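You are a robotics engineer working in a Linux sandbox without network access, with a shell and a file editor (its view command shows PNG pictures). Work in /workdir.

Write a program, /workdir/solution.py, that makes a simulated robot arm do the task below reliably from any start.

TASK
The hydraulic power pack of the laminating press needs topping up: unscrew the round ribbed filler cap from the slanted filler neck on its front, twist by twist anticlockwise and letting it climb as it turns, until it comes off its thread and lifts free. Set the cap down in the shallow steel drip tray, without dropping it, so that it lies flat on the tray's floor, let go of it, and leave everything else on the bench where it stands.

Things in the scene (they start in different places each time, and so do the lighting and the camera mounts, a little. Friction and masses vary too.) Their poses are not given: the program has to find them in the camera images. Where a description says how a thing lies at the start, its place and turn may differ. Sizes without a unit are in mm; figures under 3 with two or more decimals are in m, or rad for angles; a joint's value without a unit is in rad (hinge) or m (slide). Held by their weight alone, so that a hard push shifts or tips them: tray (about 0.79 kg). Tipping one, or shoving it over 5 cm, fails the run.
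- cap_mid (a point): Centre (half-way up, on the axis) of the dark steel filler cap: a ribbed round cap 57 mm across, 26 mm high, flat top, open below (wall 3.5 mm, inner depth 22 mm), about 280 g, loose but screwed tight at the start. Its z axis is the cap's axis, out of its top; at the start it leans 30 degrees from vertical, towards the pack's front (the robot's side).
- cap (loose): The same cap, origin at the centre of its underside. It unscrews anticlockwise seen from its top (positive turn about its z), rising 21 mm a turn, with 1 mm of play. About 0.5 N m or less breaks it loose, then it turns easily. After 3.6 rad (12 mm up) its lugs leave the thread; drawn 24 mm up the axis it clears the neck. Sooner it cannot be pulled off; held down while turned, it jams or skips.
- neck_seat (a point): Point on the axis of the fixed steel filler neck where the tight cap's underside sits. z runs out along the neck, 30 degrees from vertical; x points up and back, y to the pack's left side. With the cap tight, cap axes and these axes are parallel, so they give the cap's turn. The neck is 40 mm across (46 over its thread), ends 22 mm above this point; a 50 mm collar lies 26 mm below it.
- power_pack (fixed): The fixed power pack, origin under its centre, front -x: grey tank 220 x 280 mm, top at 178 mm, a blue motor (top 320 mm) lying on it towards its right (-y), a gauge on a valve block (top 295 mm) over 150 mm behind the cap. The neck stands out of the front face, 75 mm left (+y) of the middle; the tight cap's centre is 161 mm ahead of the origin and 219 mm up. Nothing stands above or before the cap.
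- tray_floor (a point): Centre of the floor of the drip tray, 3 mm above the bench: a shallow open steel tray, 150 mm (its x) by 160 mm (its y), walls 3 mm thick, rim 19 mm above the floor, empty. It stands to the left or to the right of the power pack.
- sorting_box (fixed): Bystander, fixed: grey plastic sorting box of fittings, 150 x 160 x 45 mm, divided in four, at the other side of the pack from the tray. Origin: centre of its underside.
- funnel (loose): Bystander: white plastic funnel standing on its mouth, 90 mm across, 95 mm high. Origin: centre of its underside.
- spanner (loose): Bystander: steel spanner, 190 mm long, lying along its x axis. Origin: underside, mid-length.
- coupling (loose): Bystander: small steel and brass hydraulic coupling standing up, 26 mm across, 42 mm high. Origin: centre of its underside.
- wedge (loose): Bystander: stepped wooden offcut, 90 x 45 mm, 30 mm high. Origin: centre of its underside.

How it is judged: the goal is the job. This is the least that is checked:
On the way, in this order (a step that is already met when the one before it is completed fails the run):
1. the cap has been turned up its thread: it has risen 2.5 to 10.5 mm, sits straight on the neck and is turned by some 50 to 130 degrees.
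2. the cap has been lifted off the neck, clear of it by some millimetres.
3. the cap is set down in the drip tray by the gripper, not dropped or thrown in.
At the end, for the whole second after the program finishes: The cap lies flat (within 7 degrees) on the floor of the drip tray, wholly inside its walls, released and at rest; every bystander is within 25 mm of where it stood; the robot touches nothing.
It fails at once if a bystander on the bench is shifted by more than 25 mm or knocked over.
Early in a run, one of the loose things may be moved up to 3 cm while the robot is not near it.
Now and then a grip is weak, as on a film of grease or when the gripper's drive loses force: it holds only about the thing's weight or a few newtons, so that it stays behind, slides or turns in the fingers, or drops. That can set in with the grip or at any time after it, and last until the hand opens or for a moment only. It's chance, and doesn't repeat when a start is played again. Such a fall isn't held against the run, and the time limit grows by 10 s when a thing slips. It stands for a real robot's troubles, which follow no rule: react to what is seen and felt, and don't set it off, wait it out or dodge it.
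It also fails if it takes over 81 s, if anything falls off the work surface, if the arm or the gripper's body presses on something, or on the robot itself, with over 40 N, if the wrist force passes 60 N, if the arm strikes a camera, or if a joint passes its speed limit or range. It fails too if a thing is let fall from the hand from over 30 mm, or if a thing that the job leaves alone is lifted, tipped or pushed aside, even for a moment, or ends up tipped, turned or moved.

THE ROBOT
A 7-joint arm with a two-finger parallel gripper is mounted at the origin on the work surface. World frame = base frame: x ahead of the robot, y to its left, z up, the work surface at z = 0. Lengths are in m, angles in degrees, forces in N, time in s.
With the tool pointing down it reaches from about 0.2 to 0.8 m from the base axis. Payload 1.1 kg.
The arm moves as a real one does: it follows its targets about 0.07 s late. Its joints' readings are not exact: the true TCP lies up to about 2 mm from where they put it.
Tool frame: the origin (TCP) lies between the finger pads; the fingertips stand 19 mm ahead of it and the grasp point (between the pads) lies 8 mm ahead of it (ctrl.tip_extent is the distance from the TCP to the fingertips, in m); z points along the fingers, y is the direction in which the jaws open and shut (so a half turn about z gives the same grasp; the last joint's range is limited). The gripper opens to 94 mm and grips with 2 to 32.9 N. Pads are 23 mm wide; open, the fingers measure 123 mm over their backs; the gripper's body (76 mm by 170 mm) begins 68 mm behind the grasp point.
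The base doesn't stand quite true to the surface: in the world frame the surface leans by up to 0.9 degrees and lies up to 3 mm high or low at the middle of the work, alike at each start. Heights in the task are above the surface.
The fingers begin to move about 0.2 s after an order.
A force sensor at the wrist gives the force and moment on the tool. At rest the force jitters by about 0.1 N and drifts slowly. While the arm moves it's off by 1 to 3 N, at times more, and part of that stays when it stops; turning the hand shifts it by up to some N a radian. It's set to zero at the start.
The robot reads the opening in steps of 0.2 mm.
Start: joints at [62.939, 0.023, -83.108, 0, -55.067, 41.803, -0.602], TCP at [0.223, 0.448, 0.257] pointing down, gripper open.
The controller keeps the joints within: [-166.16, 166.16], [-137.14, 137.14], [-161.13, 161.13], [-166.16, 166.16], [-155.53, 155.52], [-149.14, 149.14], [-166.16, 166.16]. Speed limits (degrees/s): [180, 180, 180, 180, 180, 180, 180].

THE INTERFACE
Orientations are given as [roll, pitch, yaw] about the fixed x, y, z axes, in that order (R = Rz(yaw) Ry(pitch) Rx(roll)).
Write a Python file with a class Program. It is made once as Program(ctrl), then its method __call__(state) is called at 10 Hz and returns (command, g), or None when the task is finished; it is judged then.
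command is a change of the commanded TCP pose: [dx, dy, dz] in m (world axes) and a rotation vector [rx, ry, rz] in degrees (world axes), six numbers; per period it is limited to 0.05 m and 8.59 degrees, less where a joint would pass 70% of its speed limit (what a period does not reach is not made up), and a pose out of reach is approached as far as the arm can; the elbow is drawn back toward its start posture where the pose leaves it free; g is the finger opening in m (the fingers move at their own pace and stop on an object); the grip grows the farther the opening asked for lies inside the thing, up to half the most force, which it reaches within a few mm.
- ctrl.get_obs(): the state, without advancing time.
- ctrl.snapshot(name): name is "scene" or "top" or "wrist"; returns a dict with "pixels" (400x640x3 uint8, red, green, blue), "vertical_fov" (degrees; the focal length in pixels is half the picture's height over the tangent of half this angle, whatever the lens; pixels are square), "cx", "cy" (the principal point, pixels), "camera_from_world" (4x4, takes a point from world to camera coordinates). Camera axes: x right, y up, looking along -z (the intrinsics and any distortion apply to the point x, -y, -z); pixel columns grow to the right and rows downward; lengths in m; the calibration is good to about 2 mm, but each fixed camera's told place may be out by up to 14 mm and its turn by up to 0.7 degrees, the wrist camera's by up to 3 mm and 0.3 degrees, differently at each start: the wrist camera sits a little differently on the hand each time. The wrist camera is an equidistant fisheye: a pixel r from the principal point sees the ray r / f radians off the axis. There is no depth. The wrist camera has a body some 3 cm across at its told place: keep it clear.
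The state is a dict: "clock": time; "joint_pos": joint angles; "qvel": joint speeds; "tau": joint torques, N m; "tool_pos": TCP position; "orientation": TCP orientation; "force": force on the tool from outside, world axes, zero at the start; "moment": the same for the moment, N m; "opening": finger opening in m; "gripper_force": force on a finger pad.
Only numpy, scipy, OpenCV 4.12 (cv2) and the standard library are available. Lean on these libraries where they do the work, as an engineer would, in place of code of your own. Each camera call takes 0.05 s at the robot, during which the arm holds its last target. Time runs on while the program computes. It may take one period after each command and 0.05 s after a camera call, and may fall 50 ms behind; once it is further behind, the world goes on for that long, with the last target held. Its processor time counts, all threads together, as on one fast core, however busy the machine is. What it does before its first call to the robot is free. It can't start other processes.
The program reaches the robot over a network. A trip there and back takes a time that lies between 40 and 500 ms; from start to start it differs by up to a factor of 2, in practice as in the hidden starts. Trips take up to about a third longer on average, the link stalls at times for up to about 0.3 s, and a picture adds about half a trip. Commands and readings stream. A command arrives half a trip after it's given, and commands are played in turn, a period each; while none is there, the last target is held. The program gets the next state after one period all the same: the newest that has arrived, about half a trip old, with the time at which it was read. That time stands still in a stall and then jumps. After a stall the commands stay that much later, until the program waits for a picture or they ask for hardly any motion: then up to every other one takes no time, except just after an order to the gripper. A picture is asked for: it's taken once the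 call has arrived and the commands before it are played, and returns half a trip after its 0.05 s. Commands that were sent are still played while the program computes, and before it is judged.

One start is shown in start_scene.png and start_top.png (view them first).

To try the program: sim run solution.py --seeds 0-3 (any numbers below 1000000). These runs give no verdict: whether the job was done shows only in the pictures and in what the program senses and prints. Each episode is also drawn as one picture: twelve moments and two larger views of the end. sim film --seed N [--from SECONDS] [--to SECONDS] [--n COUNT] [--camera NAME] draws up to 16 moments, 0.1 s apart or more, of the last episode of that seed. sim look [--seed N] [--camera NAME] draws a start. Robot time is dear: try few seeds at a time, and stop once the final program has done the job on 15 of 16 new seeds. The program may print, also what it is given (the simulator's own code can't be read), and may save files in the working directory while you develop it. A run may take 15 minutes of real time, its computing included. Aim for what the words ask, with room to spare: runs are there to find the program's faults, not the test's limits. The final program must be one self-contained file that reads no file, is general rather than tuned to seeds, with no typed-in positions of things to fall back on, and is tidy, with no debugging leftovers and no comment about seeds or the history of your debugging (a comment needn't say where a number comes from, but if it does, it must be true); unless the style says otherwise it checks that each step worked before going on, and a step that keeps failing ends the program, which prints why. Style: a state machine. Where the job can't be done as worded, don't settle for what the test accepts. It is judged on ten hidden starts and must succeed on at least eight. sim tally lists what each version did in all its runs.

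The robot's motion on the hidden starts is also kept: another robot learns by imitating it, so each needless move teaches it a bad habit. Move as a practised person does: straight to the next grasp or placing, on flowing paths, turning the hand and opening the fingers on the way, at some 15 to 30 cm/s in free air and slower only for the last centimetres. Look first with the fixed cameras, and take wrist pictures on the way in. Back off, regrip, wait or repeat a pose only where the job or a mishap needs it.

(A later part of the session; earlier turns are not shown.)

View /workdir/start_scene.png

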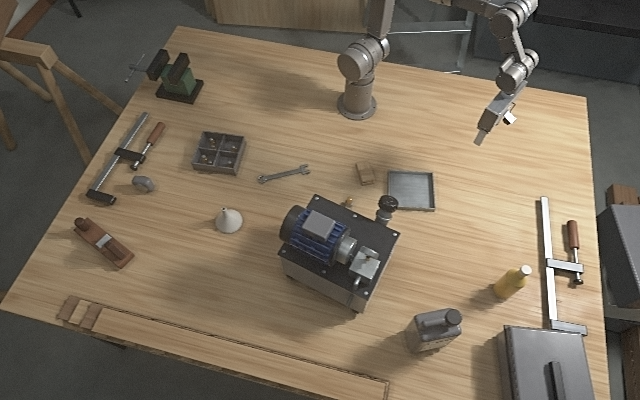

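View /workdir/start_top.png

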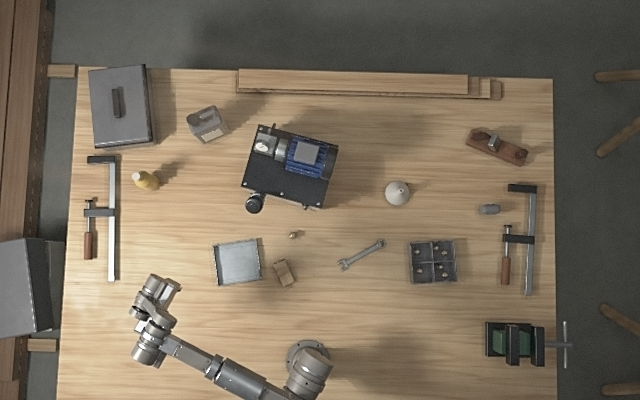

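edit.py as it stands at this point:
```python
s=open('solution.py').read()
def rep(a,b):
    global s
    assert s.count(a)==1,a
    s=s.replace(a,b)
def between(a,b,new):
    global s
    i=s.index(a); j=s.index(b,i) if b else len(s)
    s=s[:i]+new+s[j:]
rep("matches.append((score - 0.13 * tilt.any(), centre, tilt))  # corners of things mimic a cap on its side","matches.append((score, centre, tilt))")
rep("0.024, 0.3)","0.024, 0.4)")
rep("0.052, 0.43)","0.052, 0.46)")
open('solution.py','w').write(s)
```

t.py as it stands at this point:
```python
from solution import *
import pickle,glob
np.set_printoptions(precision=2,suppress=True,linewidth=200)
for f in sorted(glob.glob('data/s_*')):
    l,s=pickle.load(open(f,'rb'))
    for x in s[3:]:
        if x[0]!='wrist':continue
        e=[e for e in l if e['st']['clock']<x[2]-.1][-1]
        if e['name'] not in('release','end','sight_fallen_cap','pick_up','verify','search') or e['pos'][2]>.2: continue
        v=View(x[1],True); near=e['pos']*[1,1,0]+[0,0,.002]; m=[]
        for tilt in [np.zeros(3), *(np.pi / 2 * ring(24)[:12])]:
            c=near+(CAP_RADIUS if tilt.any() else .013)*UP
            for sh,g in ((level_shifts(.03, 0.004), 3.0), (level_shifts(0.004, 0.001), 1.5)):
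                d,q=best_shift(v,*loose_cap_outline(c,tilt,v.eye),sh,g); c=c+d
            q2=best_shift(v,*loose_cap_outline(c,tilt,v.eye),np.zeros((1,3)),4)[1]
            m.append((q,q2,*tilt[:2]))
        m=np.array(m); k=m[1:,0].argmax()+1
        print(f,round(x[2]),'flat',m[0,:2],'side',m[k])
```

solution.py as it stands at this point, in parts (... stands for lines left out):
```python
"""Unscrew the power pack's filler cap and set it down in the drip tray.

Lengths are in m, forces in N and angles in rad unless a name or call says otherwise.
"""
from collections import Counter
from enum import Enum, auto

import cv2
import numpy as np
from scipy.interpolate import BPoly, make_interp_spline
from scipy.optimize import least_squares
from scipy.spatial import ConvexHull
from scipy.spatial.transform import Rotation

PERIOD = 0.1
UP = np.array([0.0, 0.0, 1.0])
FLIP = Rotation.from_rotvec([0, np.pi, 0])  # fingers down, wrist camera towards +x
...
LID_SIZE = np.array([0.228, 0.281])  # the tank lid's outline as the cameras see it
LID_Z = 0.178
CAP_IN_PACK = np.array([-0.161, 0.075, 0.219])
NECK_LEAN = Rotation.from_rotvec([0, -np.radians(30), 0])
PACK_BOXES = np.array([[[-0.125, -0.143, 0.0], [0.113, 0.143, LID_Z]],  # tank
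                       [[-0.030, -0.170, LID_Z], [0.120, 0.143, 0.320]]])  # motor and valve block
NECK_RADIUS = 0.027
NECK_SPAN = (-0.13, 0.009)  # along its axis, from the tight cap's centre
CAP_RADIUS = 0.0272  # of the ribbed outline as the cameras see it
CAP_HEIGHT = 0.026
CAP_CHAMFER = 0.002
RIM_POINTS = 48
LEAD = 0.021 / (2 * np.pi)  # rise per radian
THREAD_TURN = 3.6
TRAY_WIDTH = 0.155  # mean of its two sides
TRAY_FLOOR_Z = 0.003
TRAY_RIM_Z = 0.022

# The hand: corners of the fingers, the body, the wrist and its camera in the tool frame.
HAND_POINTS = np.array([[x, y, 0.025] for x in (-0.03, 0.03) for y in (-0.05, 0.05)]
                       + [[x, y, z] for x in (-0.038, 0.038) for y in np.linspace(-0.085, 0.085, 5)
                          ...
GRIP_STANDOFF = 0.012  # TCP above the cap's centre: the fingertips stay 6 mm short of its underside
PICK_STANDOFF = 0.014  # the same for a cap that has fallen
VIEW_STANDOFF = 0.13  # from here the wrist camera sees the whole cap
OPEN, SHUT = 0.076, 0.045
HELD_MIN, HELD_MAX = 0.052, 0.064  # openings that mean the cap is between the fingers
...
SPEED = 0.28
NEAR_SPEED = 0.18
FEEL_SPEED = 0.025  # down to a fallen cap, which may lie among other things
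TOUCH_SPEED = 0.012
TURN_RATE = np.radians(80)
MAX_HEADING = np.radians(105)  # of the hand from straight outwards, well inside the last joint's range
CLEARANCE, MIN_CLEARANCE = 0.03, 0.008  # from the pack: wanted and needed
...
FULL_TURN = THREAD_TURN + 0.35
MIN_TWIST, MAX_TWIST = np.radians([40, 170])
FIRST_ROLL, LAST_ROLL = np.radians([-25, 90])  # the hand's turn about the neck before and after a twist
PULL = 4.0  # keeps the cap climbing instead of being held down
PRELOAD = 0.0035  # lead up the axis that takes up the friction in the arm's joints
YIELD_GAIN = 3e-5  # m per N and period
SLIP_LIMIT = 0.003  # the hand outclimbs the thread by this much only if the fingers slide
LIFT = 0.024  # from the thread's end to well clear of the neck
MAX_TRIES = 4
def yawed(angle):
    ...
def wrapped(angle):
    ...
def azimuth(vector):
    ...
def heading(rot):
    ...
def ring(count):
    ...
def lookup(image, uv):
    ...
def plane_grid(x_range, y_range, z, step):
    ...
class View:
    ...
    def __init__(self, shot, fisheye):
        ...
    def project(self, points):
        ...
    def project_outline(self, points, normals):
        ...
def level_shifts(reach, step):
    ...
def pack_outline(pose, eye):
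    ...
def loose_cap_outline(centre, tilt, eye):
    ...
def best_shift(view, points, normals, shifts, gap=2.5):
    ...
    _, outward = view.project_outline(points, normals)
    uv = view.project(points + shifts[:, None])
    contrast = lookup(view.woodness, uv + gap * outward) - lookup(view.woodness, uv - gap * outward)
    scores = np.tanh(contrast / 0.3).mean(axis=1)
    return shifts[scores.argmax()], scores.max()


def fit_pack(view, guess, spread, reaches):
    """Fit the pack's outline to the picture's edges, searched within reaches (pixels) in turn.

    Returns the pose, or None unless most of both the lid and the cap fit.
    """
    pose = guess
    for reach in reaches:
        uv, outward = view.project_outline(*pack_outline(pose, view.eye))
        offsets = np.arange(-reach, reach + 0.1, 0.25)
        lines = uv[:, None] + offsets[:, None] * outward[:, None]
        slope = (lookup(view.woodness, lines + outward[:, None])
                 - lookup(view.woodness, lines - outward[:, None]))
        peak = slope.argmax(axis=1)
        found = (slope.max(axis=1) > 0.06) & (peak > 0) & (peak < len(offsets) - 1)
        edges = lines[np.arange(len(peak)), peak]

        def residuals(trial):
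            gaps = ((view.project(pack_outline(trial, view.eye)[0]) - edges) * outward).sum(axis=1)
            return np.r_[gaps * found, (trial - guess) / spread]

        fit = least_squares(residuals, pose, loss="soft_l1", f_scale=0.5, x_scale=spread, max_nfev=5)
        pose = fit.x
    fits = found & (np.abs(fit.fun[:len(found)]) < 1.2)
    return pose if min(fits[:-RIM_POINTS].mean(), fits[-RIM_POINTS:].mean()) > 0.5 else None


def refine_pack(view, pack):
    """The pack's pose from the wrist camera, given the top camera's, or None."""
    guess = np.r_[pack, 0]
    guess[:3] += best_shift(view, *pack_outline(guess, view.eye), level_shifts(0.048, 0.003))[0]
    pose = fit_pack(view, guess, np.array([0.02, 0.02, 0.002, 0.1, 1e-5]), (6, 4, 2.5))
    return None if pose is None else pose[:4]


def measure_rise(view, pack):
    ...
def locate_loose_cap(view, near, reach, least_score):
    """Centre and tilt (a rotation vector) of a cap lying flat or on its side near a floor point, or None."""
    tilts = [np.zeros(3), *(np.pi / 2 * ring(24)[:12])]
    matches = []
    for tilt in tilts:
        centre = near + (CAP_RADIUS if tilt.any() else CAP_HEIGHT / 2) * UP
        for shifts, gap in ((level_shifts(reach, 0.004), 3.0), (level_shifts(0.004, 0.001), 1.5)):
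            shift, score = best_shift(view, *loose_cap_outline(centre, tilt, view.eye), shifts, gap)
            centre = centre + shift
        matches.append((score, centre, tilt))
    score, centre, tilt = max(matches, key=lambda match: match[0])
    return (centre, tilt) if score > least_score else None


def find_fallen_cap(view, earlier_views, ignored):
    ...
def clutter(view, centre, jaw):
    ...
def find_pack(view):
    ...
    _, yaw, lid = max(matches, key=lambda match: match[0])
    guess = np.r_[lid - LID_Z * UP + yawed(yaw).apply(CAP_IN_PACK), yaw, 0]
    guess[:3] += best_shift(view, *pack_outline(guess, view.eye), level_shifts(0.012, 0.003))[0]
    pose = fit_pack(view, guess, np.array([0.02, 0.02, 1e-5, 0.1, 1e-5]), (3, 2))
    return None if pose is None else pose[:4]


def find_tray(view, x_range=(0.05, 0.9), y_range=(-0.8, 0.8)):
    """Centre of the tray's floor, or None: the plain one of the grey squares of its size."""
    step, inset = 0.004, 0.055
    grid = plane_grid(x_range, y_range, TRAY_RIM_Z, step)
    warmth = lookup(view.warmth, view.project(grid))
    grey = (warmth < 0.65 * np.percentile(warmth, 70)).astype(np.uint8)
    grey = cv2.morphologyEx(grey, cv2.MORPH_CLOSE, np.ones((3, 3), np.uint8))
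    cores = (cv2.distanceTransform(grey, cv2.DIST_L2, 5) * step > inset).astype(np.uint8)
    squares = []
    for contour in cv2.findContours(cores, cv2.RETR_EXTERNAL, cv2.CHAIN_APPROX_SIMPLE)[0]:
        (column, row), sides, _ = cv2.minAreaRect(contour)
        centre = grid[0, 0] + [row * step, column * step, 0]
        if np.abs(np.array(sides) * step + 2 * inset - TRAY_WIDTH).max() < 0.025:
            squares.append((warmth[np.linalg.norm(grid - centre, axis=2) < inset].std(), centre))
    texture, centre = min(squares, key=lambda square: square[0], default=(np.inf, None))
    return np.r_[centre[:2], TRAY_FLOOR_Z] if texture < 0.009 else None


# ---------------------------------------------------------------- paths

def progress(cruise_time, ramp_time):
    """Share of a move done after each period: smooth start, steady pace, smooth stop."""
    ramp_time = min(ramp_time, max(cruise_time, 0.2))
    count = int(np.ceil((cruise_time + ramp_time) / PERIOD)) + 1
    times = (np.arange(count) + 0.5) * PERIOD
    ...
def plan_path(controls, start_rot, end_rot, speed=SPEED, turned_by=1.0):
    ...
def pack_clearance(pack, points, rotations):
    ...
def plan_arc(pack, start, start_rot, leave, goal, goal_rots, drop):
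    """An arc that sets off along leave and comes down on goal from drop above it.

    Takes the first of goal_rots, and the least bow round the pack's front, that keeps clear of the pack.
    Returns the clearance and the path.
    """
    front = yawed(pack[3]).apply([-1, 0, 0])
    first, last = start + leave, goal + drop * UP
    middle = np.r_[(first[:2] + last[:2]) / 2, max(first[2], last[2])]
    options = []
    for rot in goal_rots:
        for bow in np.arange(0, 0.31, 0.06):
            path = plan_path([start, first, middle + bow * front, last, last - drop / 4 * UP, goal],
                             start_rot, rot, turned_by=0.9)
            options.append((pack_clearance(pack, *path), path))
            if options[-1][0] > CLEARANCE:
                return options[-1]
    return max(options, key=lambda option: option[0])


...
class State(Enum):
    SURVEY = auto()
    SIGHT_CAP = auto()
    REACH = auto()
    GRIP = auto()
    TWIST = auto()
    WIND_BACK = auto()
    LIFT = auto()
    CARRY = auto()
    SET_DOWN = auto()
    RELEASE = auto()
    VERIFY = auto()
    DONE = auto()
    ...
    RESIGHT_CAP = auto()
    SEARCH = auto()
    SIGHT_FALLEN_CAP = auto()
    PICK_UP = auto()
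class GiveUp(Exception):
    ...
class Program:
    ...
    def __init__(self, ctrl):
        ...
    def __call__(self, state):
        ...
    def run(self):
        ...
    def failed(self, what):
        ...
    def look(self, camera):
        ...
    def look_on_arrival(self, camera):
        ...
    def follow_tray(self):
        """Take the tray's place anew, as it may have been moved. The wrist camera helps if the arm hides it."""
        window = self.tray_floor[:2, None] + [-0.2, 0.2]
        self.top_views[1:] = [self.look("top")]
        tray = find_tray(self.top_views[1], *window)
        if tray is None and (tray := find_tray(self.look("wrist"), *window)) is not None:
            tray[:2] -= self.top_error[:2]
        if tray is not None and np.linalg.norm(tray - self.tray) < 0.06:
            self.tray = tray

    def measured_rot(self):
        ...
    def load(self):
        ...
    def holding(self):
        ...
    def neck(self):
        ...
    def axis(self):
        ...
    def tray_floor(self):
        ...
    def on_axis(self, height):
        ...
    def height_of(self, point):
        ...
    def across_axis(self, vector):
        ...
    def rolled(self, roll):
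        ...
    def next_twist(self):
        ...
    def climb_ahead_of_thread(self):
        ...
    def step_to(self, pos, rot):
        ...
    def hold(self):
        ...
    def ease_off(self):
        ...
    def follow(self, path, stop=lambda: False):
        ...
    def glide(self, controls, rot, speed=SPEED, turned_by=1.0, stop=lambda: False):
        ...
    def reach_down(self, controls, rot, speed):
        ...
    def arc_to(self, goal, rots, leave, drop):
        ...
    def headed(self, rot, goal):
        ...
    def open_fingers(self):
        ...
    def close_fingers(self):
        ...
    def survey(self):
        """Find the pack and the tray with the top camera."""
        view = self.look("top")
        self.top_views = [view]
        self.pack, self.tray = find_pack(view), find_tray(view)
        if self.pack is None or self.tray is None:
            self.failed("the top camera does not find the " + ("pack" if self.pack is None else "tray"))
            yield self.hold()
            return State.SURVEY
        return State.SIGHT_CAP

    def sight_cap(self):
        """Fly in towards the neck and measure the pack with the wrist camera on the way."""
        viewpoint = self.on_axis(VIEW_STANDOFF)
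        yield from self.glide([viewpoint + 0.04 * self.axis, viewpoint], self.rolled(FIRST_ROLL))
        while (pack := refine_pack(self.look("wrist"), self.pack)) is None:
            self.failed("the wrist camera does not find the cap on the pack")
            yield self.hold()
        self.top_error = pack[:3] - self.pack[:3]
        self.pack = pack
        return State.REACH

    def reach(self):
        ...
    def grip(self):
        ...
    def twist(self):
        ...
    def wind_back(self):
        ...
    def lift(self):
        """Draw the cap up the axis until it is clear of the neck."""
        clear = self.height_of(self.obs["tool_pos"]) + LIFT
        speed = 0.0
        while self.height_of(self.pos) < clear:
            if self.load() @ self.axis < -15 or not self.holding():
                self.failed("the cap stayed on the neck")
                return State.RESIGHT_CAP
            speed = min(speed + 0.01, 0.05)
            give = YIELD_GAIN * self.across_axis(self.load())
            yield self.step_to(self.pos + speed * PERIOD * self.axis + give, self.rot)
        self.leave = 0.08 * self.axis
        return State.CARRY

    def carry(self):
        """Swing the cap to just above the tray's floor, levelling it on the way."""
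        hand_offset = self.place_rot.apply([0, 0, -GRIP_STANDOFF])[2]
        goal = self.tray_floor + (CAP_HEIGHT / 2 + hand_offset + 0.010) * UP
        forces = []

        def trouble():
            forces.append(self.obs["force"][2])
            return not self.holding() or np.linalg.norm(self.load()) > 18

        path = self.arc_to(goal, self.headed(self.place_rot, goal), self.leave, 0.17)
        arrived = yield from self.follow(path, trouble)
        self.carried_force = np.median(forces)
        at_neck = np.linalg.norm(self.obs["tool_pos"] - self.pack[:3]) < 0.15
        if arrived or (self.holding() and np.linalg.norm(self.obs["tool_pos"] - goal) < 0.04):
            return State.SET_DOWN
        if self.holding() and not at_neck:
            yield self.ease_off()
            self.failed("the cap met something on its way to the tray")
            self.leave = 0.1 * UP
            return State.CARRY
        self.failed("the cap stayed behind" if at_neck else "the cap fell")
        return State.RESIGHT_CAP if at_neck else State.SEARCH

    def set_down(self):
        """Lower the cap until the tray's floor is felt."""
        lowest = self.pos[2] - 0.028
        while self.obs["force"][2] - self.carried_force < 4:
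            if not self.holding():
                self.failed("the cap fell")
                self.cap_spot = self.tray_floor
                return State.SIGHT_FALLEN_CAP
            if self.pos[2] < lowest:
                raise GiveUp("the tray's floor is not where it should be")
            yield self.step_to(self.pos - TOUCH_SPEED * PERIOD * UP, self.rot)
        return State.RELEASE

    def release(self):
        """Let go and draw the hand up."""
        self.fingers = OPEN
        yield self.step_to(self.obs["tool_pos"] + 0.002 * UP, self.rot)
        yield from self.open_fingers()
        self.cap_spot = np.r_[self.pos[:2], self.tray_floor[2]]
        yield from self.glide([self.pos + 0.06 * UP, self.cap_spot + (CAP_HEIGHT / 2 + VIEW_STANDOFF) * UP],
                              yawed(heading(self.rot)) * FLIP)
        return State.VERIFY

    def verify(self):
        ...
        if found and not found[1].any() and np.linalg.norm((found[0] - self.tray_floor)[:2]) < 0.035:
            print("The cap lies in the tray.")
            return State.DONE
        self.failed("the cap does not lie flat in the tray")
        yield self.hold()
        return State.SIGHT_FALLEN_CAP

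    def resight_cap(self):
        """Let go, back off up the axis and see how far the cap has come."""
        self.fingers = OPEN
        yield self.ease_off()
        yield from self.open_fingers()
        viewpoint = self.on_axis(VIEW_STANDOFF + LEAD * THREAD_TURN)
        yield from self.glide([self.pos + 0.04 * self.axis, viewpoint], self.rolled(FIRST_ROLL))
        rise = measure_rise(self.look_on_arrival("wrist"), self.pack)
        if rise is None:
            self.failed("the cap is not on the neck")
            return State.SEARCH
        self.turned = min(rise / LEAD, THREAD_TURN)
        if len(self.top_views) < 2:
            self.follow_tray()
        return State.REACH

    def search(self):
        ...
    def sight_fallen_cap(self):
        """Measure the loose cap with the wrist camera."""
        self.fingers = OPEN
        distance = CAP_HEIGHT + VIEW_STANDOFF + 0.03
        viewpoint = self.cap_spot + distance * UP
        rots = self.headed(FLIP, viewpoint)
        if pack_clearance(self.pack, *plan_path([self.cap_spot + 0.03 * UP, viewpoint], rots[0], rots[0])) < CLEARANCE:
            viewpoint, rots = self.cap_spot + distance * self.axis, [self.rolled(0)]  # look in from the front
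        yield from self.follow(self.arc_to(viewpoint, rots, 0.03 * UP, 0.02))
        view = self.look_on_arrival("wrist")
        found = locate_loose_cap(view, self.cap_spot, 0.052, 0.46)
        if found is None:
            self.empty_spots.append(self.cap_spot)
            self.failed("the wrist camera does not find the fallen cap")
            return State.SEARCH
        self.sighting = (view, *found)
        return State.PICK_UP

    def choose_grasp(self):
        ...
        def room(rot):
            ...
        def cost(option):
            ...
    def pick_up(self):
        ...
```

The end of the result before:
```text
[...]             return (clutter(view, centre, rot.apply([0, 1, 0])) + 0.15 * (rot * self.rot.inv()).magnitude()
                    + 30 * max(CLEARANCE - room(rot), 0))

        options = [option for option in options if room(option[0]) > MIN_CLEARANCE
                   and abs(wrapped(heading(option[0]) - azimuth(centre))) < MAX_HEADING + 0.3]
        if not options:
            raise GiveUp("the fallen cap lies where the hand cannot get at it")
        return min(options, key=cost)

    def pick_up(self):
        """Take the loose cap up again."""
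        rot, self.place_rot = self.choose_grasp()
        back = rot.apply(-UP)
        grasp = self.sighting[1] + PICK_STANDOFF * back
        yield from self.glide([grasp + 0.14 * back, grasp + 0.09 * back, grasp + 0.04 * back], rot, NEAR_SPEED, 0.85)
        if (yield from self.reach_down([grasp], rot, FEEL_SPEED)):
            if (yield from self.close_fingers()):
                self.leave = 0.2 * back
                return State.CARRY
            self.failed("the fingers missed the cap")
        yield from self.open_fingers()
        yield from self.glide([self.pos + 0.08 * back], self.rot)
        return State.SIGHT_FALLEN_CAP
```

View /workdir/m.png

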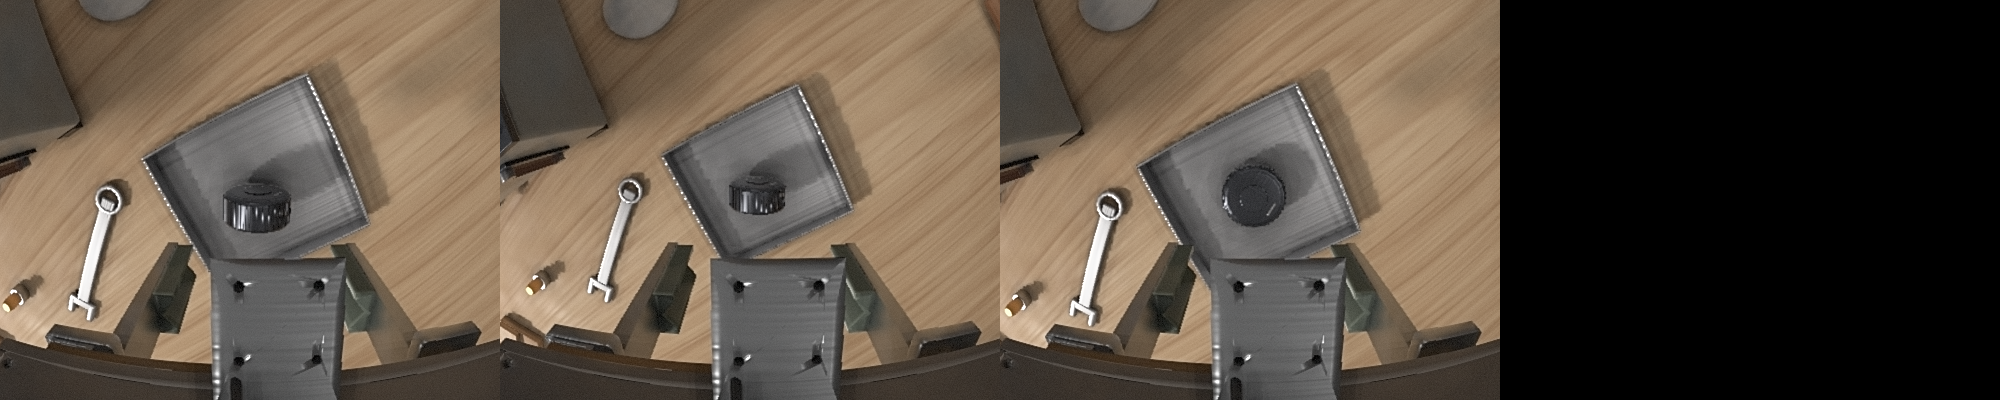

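```bash
cd /workdir; cp ed.py edit.py; cat >> edit.py <<'E'
between('        lowest = self.pos[2] - 0.028','    def release','''        hover = self.pos[2]
        while True:
            above = self.obs["tool_pos"][2] - hover
            needed = 4.5 if above < 0.004 else 12  # the force reads less truly while the arm still swings in
            if not self.holding():
                self.failed("the cap fell")
                self.cap_spot = self.tray_floor
                return State.SIGHT_FALLEN_CAP
            if self.obs["force"][2] - self.carried_force > needed:
                return State.RELEASE
            if above < -0.025:
                raise GiveUp("the tray's floor is not where it should be")
            yield self.step_to(self.pos - TOUCH_SPEED * PERIOD * UP, self.rot)

''')
rep("min(speed + 0.01, 0.05)","min(speed + 0.007, 0.05)")
rep("self.axis < -15 or","self.axis < -12 or")
rep("matches.append((score, centre, tilt))","matches.append((score - 0.03 * tilt.any(), centre, tilt))  # in doubt, it lies flat")
rep("0.052, 0.46)","0.052, 0.45)")
rep('''        viewpoint = self.on_axis(VIEW_STANDOFF)
        yield from self.glide([viewpoint + 0.04 * self.axis, viewpoint], self.rolled(FIRST_ROLL))
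''','''        rot = self.rolled(FIRST_ROLL)
        viewpoint = self.on_axis(VIEW_STANDOFF) + rot.apply([0.018, 0, 0])  # the cap well clear of the hand's outline
        yield from self.glide([viewpoint + 0.04 * self.axis, viewpoint], rot)
''')
rep('''on the pack")
            yield self.hold()
''','''on the pack")
            yield from self.glide([self.pos + 0.02 * self.axis], rot)
''')
rep("def fit_pack(view, guess, spread, reaches):","def fit_pack(view, guess, spread, reaches, least_share):")
rep("or None unless most of both the lid and the cap fit.","or None unless least_share of both the lid's and the cap's outline fits.")
rep(".mean()) > 0.5 else",".mean()) > least_share else")
rep("(6, 4, 2.5))","(6, 4, 2.5), 0.45)")
rep("(3, 2.5))","(3, 2.5), 0.5)")
rep("(3, 2))","(3, 2), 0.3)")
open('solution.py','w').write(s)
E
python3 edit.py
for s in $(seq 40 99); do p=$(sim look --seed $s --camera top | awk '{print $2}'); mv $p looks/top_$s.png; done
cat > t.py <<'E'
import pickle,glob,numpy as np
src=open('solution.py').read().replace("    return pose if min(","    SH.append((fits[:-RIM_POINTS].mean(), fits[-RIM_POINTS:].mean()))\n    return pose if min(").replace("    texture, centre = min(","    TX.append(sorted(q[0] for q in squares)[:2])\n    texture, centre = min(")
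SH=[];TX=[];exec(src)
np.set_printoptions(precision=2,suppress=True,linewidth=200)
d=pickle.load(open(sorted(glob.glob('data/p_*'))[0],'rb'))['top']; rooms=[]
for s in range(100):
    d['pixels']=cv2.imread(f'looks/top_{s}.png')[:,:,::-1].copy(); v=View(d,False)
    P=Program(None); P.pack=find_pack(v); tr=find_tray(v)
    if P.pack is None or tr is None: print('FAIL',s,P.pack,tr,SH[-1],TX[-1]); continue
    P.pos=P.on_axis(.052); P.rot=P.rolled(np.radians(88)); g=tr+.035*UP
    rooms.append(plan_arc(P.pack,P.pos,P.rot,.08*P.axis,g,P.headed(FLIP,g),.17)[0])
print('top shares',np.sort(SH,0)[:6].T,'room',min(rooms)); print('tray tex',np.sort([t[0] for t in TX])[-5:]*1e3,'next',np.sort([t[1] for t in TX if len(t)>1])[:5]*1e3)
W=[]
for f in sorted(glob.glob('data/[qs]_*')):
    l,s=pickle.load(open(f,'rb')); refine_pack(View(s[1][1],True),find_pack(View(s[0][1],False))); W.append(SH[-1])
print('wrist',len(W),np.sort(W,0)[:6].T)
E
python3 t.py
cat > inj5.txt <<'E'
def HOOK_OUT(s,r):
    if s.name=='twist' and not any(e['name'] in('wind_back','resight_cap') for e in s.log): return r[0],0.0610
    return r
E
cat solution.py wrap.txt inj5.txt > devdrop.py; sim run devdrop.py --seeds 28-29 | grep -v drawn
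```

```text
top shares [[0.75 0.81 0.87 0.89 0.89 0.91]
 [0.77 0.81 0.85 0.85 0.85 0.85]] room 0.0003579386114178351
tray tex [2.08 2.09 2.43 2.95 4.16] next [ 4.68  5.66 11.02 11.42 11.88]
wrist 25 [[0.83 0.85 0.89 0.92 0.94 0.94]
 [0.77 0.77 0.81 0.81 0.83 0.83]]
seed 28: stopped at 1.77 s: the program stopped with an error, or used up its computing time (1.77 s, 0.89 s of it while the program computed)
  peaks (forces smoothed over 0.04 s; joint_speed as a share of its limit): {'wrist_N': 0.03, 'joint_speed': 0.0}
  printed:
    Traceback (most recent call last):
      File "/workdir/devdrop.py", line 826, in __call__
        n='data/s_%.3f_%.3f.pkl'%tuple(s.pack[:2]); print(n,'tray',s.tray.round(3),'err',s.top_error.round(3))
                                                                   ^^^^^^^^^^^^
    AttributeError: 'NoneType' object has no attribute 'round'
    0.0 s: the top camera does not find the tray
    0.8 s: the top camera does not find the tray
    1.2 s: the top camera does not find the tray
    Stopped in SURVEY: the top camera does not find the tray (4 times)
seed 29: ran (27.78 s, 0.37 s of it while the program computed)
  peaks (forces smoothed over 0.04 s; joint_speed as a share of its limit): {'wrist_N': 34.43, 'joint_speed': 0.39}
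  printed:
    13.0 s: the cap stayed on the neck
    The cap lies in the tray.
    data/s_0.534_-0.024.pkl tray [0.361 0.383 0.003] err [ 0.003  0.003 -0.001]
2 run
```

```bash
cd /workdir; sed -i 's/p_%d/p_%d/' probe.py; cat > probe0.py <<'E'
import pickle
class Program:
    def __init__(s,c): s.c=c
    def __call__(s,st): pickle.dump(s.c.snapshot('top'),open('data/top28.pkl','wb'))
E
sim run probe0.py --seeds 28 | head -1
cat > t.py <<'E'
import pickle,glob,numpy as np
src=open('solution.py').read().replace("        if np.abs(np.array(sides)","        TX.append((centre[:2].round(2),(np.array(sides)*step+2*inset).round(3),round(1e3*float(warmth[np.linalg.norm(grid - centre, axis=2) < inset].std()),1)));G[:]=[grey]\n        if np.abs(np.array(sides)")
TX=[];G=[];exec(src)
np.set_printoptions(precision=3,suppress=True,linewidth=200)
d=pickle.load(open('data/top28.pkl','rb')); print(find_tray(View(d,False)),TX); ims=[d['pixels'][:,:,::-1].copy(),cv2.resize(np.dstack([G[0][::-1,::-1]*255]*3),(640,400))]
d=pickle.load(open(sorted(glob.glob('data/p_*'))[0],'rb'))['top']; S=[]
for s in range(100):
    im=cv2.imread(f'looks/top_{s}.png'); d['pixels']=im[:,:,::-1].copy(); v=View(d,False); TX.clear()
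    P=Program(None); P.pack=find_pack(v); tr=find_tray(v)
    P.pos=P.on_axis(.052); P.rot=P.rolled(np.radians(88)); g=tr+.035*UP
    room=plan_arc(P.pack,P.pos,P.rot,.08*P.axis,g,P.headed(FLIP,g),.17)[0]
    S+=[t[1] for t in TX if np.linalg.norm(t[0]-tr[:2])<.02]
    o=[t for t in TX if np.linalg.norm(t[0]-tr[:2])>.02 and t[2]<9 and abs(t[1]-.155).max()<.035]
    if room<.03 or o: print(s,room,tr,yawed(-P.pack[3]).apply(tr-P.pack[:3])+CAP_IN_PACK,o); ims.append(im)
print(np.sort(np.max(S,1))[-6:],np.sort(np.min(S,1))[:6])
ims=(ims+[ims[0]*0]*9)[:9]
cv2.imwrite('m.png',np.vstack([np.hstack(ims[i:i+3]) for i in (0,3,6)]))
E
python3 t.py
```

View /workdir/m.png

```text
seed 28: ran (1.44 s)
None [(array([0.81, 0.39]), array([0.114, 0.11 ]), 25.6), (array([0.84, 0.73]), array([0.222, 0.238]), 2.1), (array([ 0.74, -0.01]), array([0.321, 0.268]), 68.6), (array([ 0.47, -0.27]), array([0.175, 0.164]), 13.3), (array([0.44, 0.52]), array([0.166, 0.182]), 0.4), (array([0.23, 0.69]), array([0.33 , 0.374]), 10.8), (array([0.07, 0.58]), array([0.15, 0.13]), 11.8), (array([ 0.08, -0.74]), array([0.17, 0.23]), 21.6)]
29 0.057522493519478565 [0.367 0.365 0.003] [-0.371  0.436  0.003] [(array([0.38, 0.63]), array([0.145, 0.151]), 5.7)]
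33 0.05946363322876978 [0.438 0.477 0.003] [-0.364  0.509  0.003] [(array([0.2 , 0.78]), array([0.126, 0.134]), 4.9)]
39 0.06037364869272599 [ 0.502 -0.354  0.003] [-0.098 -0.427  0.003] [(array([0.41, 0.68]), array([0.189, 0.186]), 7.7)]
41 0.0641231140756779 [0.528 0.298 0.003] [-0.133  0.324  0.003] [(array([0.4 , 0.63]), array([0.127, 0.148]), 8.0)]
45 0.06171066847470855 [0.403 0.36  0.003] [-0.232  0.457  0.003] [(array([0.18, 0.79]), array([0.15 , 0.126]), 5.0)]
48 0.013633321161858558 [ 0.541 -0.321  0.003] [-0.102 -0.246  0.003] []
65 0.028417849171528245 [ 0.456 -0.244  0.003] [-0.094 -0.27   0.003] []
88 0.04885437700415779 [0.442 0.372 0.003] [-0.242  0.269  0.003] [(array([0.38, 0.66]), array([0.125, 0.15 ]), 4.6)]
92 0.07103397199595797 [0.527 0.36  0.003] [-0.127  0.351  0.003] [(array([0.35, 0.66]), array([0.135, 0.172]), 4.7)]
94 0.0003579386114178351 [ 0.547 -0.342  0.003] [ 0.041 -0.297  0.003] []
[0.177 0.178 0.178 0.178 0.178 0.18 ] [0.154 0.154 0.154 0.154 0.154 0.154]
```

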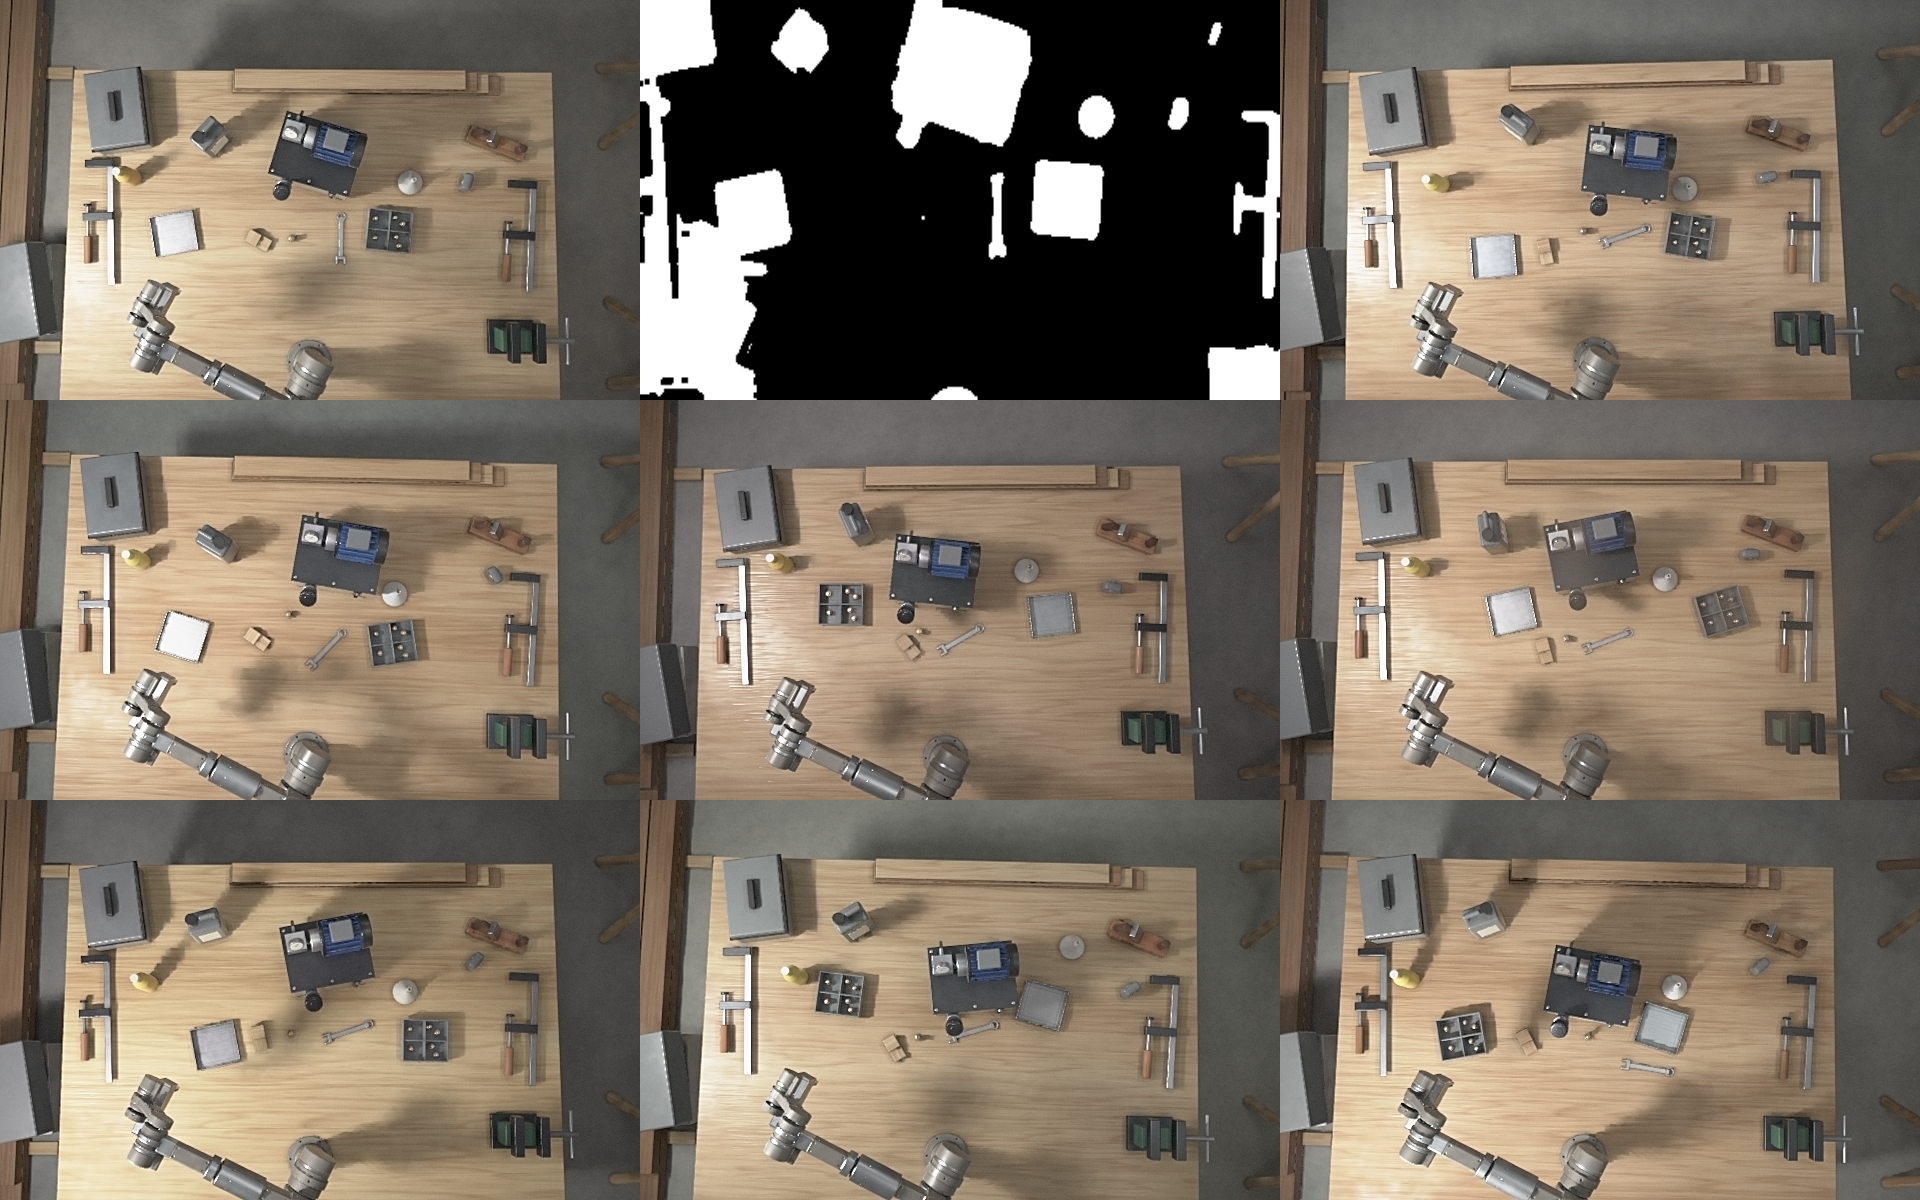

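```bash
cd /workdir; cp ed.py edit.py; cat >> edit.py <<'E'
between("def find_tray","# ---------------------------------------------------------------- paths",'''def find_tray(view, pack, x_range=(0.1, 0.85), y_range=(-0.75, 0.75)):
    """Centre of the tray's floor, or None: the plain one of the grey squares of its size."""
    step, inset = 0.004, 0.055
    grid = plane_grid(x_range, y_range, TRAY_RIM_Z, step)
    uv = view.project(grid)
    free = np.ones(view.warmth.shape, np.uint8)
    for box in PACK_BOXES:
        corners = yawed(pack[3]).apply(list(product(*box.T)) - CAP_IN_PACK) + pack[:3]
        cv2.fillConvexPoly(free, cv2.convexHull(view.project(corners).astype(np.int32)), 0)
    warmth, free = lookup(view.warmth, uv), lookup(free, uv)
    squares = []
    for limit in np.percentile(warmth, 70) * np.array([0.5, 0.3, 0.65]):  # glare pales the wood, lamps tint the steel
        grey = cv2.morphologyEx((warmth < limit) * free, cv2.MORPH_CLOSE, np.ones((3, 3), np.uint8))
        cores = (cv2.distanceTransform(grey, cv2.DIST_L2, 5) * step > inset).astype(np.uint8)
        for contour in cv2.findContours(cores, cv2.RETR_EXTERNAL, cv2.CHAIN_APPROX_SIMPLE)[0]:
            (column, row), sides, _ = cv2.minAreaRect(contour)
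            centre = grid[0, 0] + [row * step, column * step, 0]
            misfit = np.abs(np.sort(sides) * step + 2 * inset - TRAY_SIZE).max()
            texture = warmth[np.linalg.norm(grid - centre, axis=2) < inset].std()
            if misfit < 0.035 and texture < 0.009:
                squares.append((texture / 0.009 + misfit / 0.035, centre))
    return np.r_[min(squares, key=lambda square: square[0])[1][:2], TRAY_FLOOR_Z] if squares else None


''')
rep("TRAY_WIDTH = 0.155  # mean of its two sides","TRAY_SIZE = np.array([0.150, 0.160])")
rep("from enum import Enum, auto\n","from enum import Enum, auto\nfrom itertools import product\n")
rep("        self.pack, self.tray = find_pack(view), find_tray(view)\n        if self.pack is None or self.tray is None:","        self.pack = find_pack(view)\n        self.tray = None if self.pack is None else find_tray(view, self.pack)\n        if self.tray is None:")
rep("find_tray(self.top_views[1], *window)","find_tray(self.top_views[1], self.pack - np.r_[self.top_error, 0], *window)")
rep('find_tray(self.look("wrist"), *window)','find_tray(self.look("wrist"), self.pack, *window)')
rep('''    front = yawed(pack[3]).apply([-1, 0, 0])
    first, last''','''    turn = yawed(pack[3])
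    side = np.sign(turn.inv().apply(goal - pack[:3])[1])
    first, last''')
rep('''        for bow in np.arange(0, 0.31, 0.06):
            path = plan_path([start, first, middle + bow * front,''','''        for bow, outwards in product(np.arange(0, 0.31, 0.06), (0, side)):
            path = plan_path([start, first, middle + bow * turn.apply([-1, outwards, 0]),''')
rep(" last, last - drop / 4 * UP, goal],\n                             start_rot, rot, turned_by=0.9)","\n                              last, last - drop / 4 * UP, goal], start_rot, rot, turned_by=0.9)")
rep('''        goal = self.tray_floor + (CAP_HEIGHT / 2 + hand_offset + 0.010) * UP
''','''        goal = self.tray_floor + (CAP_HEIGHT / 2 + hand_offset + 0.010) * UP
        from_pack = (goal - self.pack[:3] + yawed(self.pack[3]).apply(CAP_IN_PACK)) * [1, 1, 0]
        if np.linalg.norm(from_pack) < 0.31:  # the tray stands close by the pack: use its far half
            goal += 0.012 * from_pack / np.linalg.norm(from_pack)
''')
open('solution.py','w').write(s)
E
python3 edit.py; cat > t.py <<'E'
import pickle,glob,numpy as np,time
src=open('solution.py').read().replace("    return np.r_[min(squares","    TX[:]=squares\n    return np.r_[min(squares")
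TX=[];exec(src)
np.set_printoptions(precision=3,suppress=True,linewidth=200)
d=pickle.load(open('data/top28.pkl','rb')); v=View(d,False); print(find_tray(v,find_pack(v)))
d=pickle.load(open(sorted(glob.glob('data/p_*'))[0],'rb'))['top']; B=[];O=[]
for s in range(100):
    im=cv2.imread(f'looks/top_{s}.png'); d['pixels']=im[:,:,::-1].copy(); v=View(d,False)
    P=Program(None); P.pack=find_pack(v); t=time.process_time(); tr=find_tray(v,P.pack); t=time.process_time()-t
    B.append(min(q[0] for q in TX)); O+=[q[0] for q in TX if np.linalg.norm((q[1]-tr)[:2])>.03]
    P.pos=P.on_axis(.052); P.rot=P.rolled(np.radians(88)); P.tray=tr; rel=yawed(-P.pack[3]).apply(tr-P.pack[:3])+CAP_IN_PACK
    if np.linalg.norm(rel[:2])<.36:
      for mv in (0,.025):
        g=tr+.035*UP-mv*yawed(P.pack[3]).apply(rel*[1,1,0])/np.linalg.norm(rel[:2]); t2=time.process_time()
        room,(pts,rots)=plan_arc(P.pack,P.pos,P.rot,.08*P.axis,g,P.headed(FLIP,g),.17)
        if room<.033: print(s,mv,rel,round(room,3),len(pts),round(np.degrees(heading(rots[-1])-heading(P.rot))),round(time.process_time()-t2,2))
print(t,np.sort(B)[-6:],np.sort(O)[:6])
for f in sorted(glob.glob('data/s_*')):
    l,s=pickle.load(open(f,'rb')); v=View(s[0][1],False); p=find_pack(v); a=find_tray(v,p); w=a[:2,None]+[-.2,.2]
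    b=find_tray(View(s[2][1],False),p,*w) if s[2][0]=='top' else 0
    if b is None: b=find_tray(View(s[3][1],True),l[-1]['pack'],*w); print('wrist',end='')
    print(((b-a)[:2]*1e3).round(),end='')
E
python3 t.py
```

```text
[0.448 0.515 0.003]
23 0.025 [-0.321  0.133  0.003] 0.033 19 -9 0.01
25 0.025 [-0.128 -0.291  0.003] 0.031 26 -45 0.05
42 0.025 [-0.156 -0.291  0.003] 0.032 25 -11 0.0
48 0 [-0.104 -0.248  0.003] 0.02 27 -93 0.12
48 0.025 [-0.104 -0.248  0.003] 0.0 24 -16 0.14
53 0.025 [-0.268 -0.126  0.003] 0.031 21 -38 0.02
56 0.025 [-0.273 -0.125  0.003] 0.032 21 -23 0.0
62 0 [-0.232  0.205  0.003] 0.031 20 -5 0.0
65 0 [-0.092 -0.271  0.003] 0.031 30 -60 0.08
65 0.025 [-0.092 -0.271  0.003] 0.017 29 -88 0.15
67 0.025 [-0.148 -0.283  0.003] 0.033 25 -47 0.03
72 0.025 [-0.072 -0.338  0.003] 0.033 28 -8 0.01
76 0.025 [-0.035  0.311  0.003] 0.032 23 -7 0.0
94 0.025 [ 0.04  -0.298  0.003] 0.012 31 -100 0.16
98 0.025 [-0.292  0.077  0.003] 0.022 22 59 0.19
0.051162105999999596 [0.35  0.371 0.374 0.454 0.496 0.639] [0.227 0.236 0.26  0.29  0.293 0.347]
[ -1. -22.][20. -8.][ 11. -26.][24. -3.][20. 11.][ 14. -24.][-15.   9.][-8. 24.][19.  8.][16.  2.][-9. 25.][ 17. -11.][15. 11.][15. 11.][-14.  -9.][22. -5.][  6. -22.][16. -8.][ -7. -28.]wrist[  8. -11.][-26.  11.][18. 14.]
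```

```bash
cd /workdir; cp ed.py edit.py; cat >> edit.py <<'E'
rep("            if misfit < 0.035 and texture < 0.009:","            cropped = contour.min() == 0 or (contour[:, 0] == np.array(cores.shape[::-1]) - 1).any()\n            if misfit < 0.035 and texture < 0.009 and not cropped:")
open('solution.py','w').write(s)
E
python3 edit.py; python3 t.py | tail -2; cat > t2.py <<'E'
from solution import *
import pickle,glob
d=pickle.load(open(sorted(glob.glob('data/p_*'))[0],'rb'))['top']; o=[]
for s in range(100):
    im=cv2.imread(f'looks/top_{s}.png'); d['pixels']=im[:,:,::-1].copy(); v=View(d,False); u=v.project(find_tray(v,find_pack(v))+.019*UP).round().astype(int)
    c=cv2.resize(im[u[1]-40:u[1]+40,u[0]-40:u[0]+40],(120,120)); cv2.circle(c,(60,60),2,(0,0,255),-1); o.append(c)
cv2.imwrite('m.png',np.vstack([np.hstack(o[i:i+10]) for i in range(0,100,10)]))
E
python3 t2.py
```

View /workdir/m.png

```text
0.06173854299999704 [0.35  0.371 0.374 0.454 0.496 0.639] [1.007 1.009 1.041 1.668 1.76  1.777]
[ -1. -22.][20. -8.][ 11. -26.][24. -3.][20. 11.][ 14. -24.][-15.   9.][-8. 24.][19.  8.][16.  2.][-9. 25.][ 17. -11.][15. 11.][15. 11.][-14.  -9.][22. -5.][  6. -22.][16. -8.][ -7. -28.]wrist[  8. -11.][-26.  11.][18. 14.]
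```

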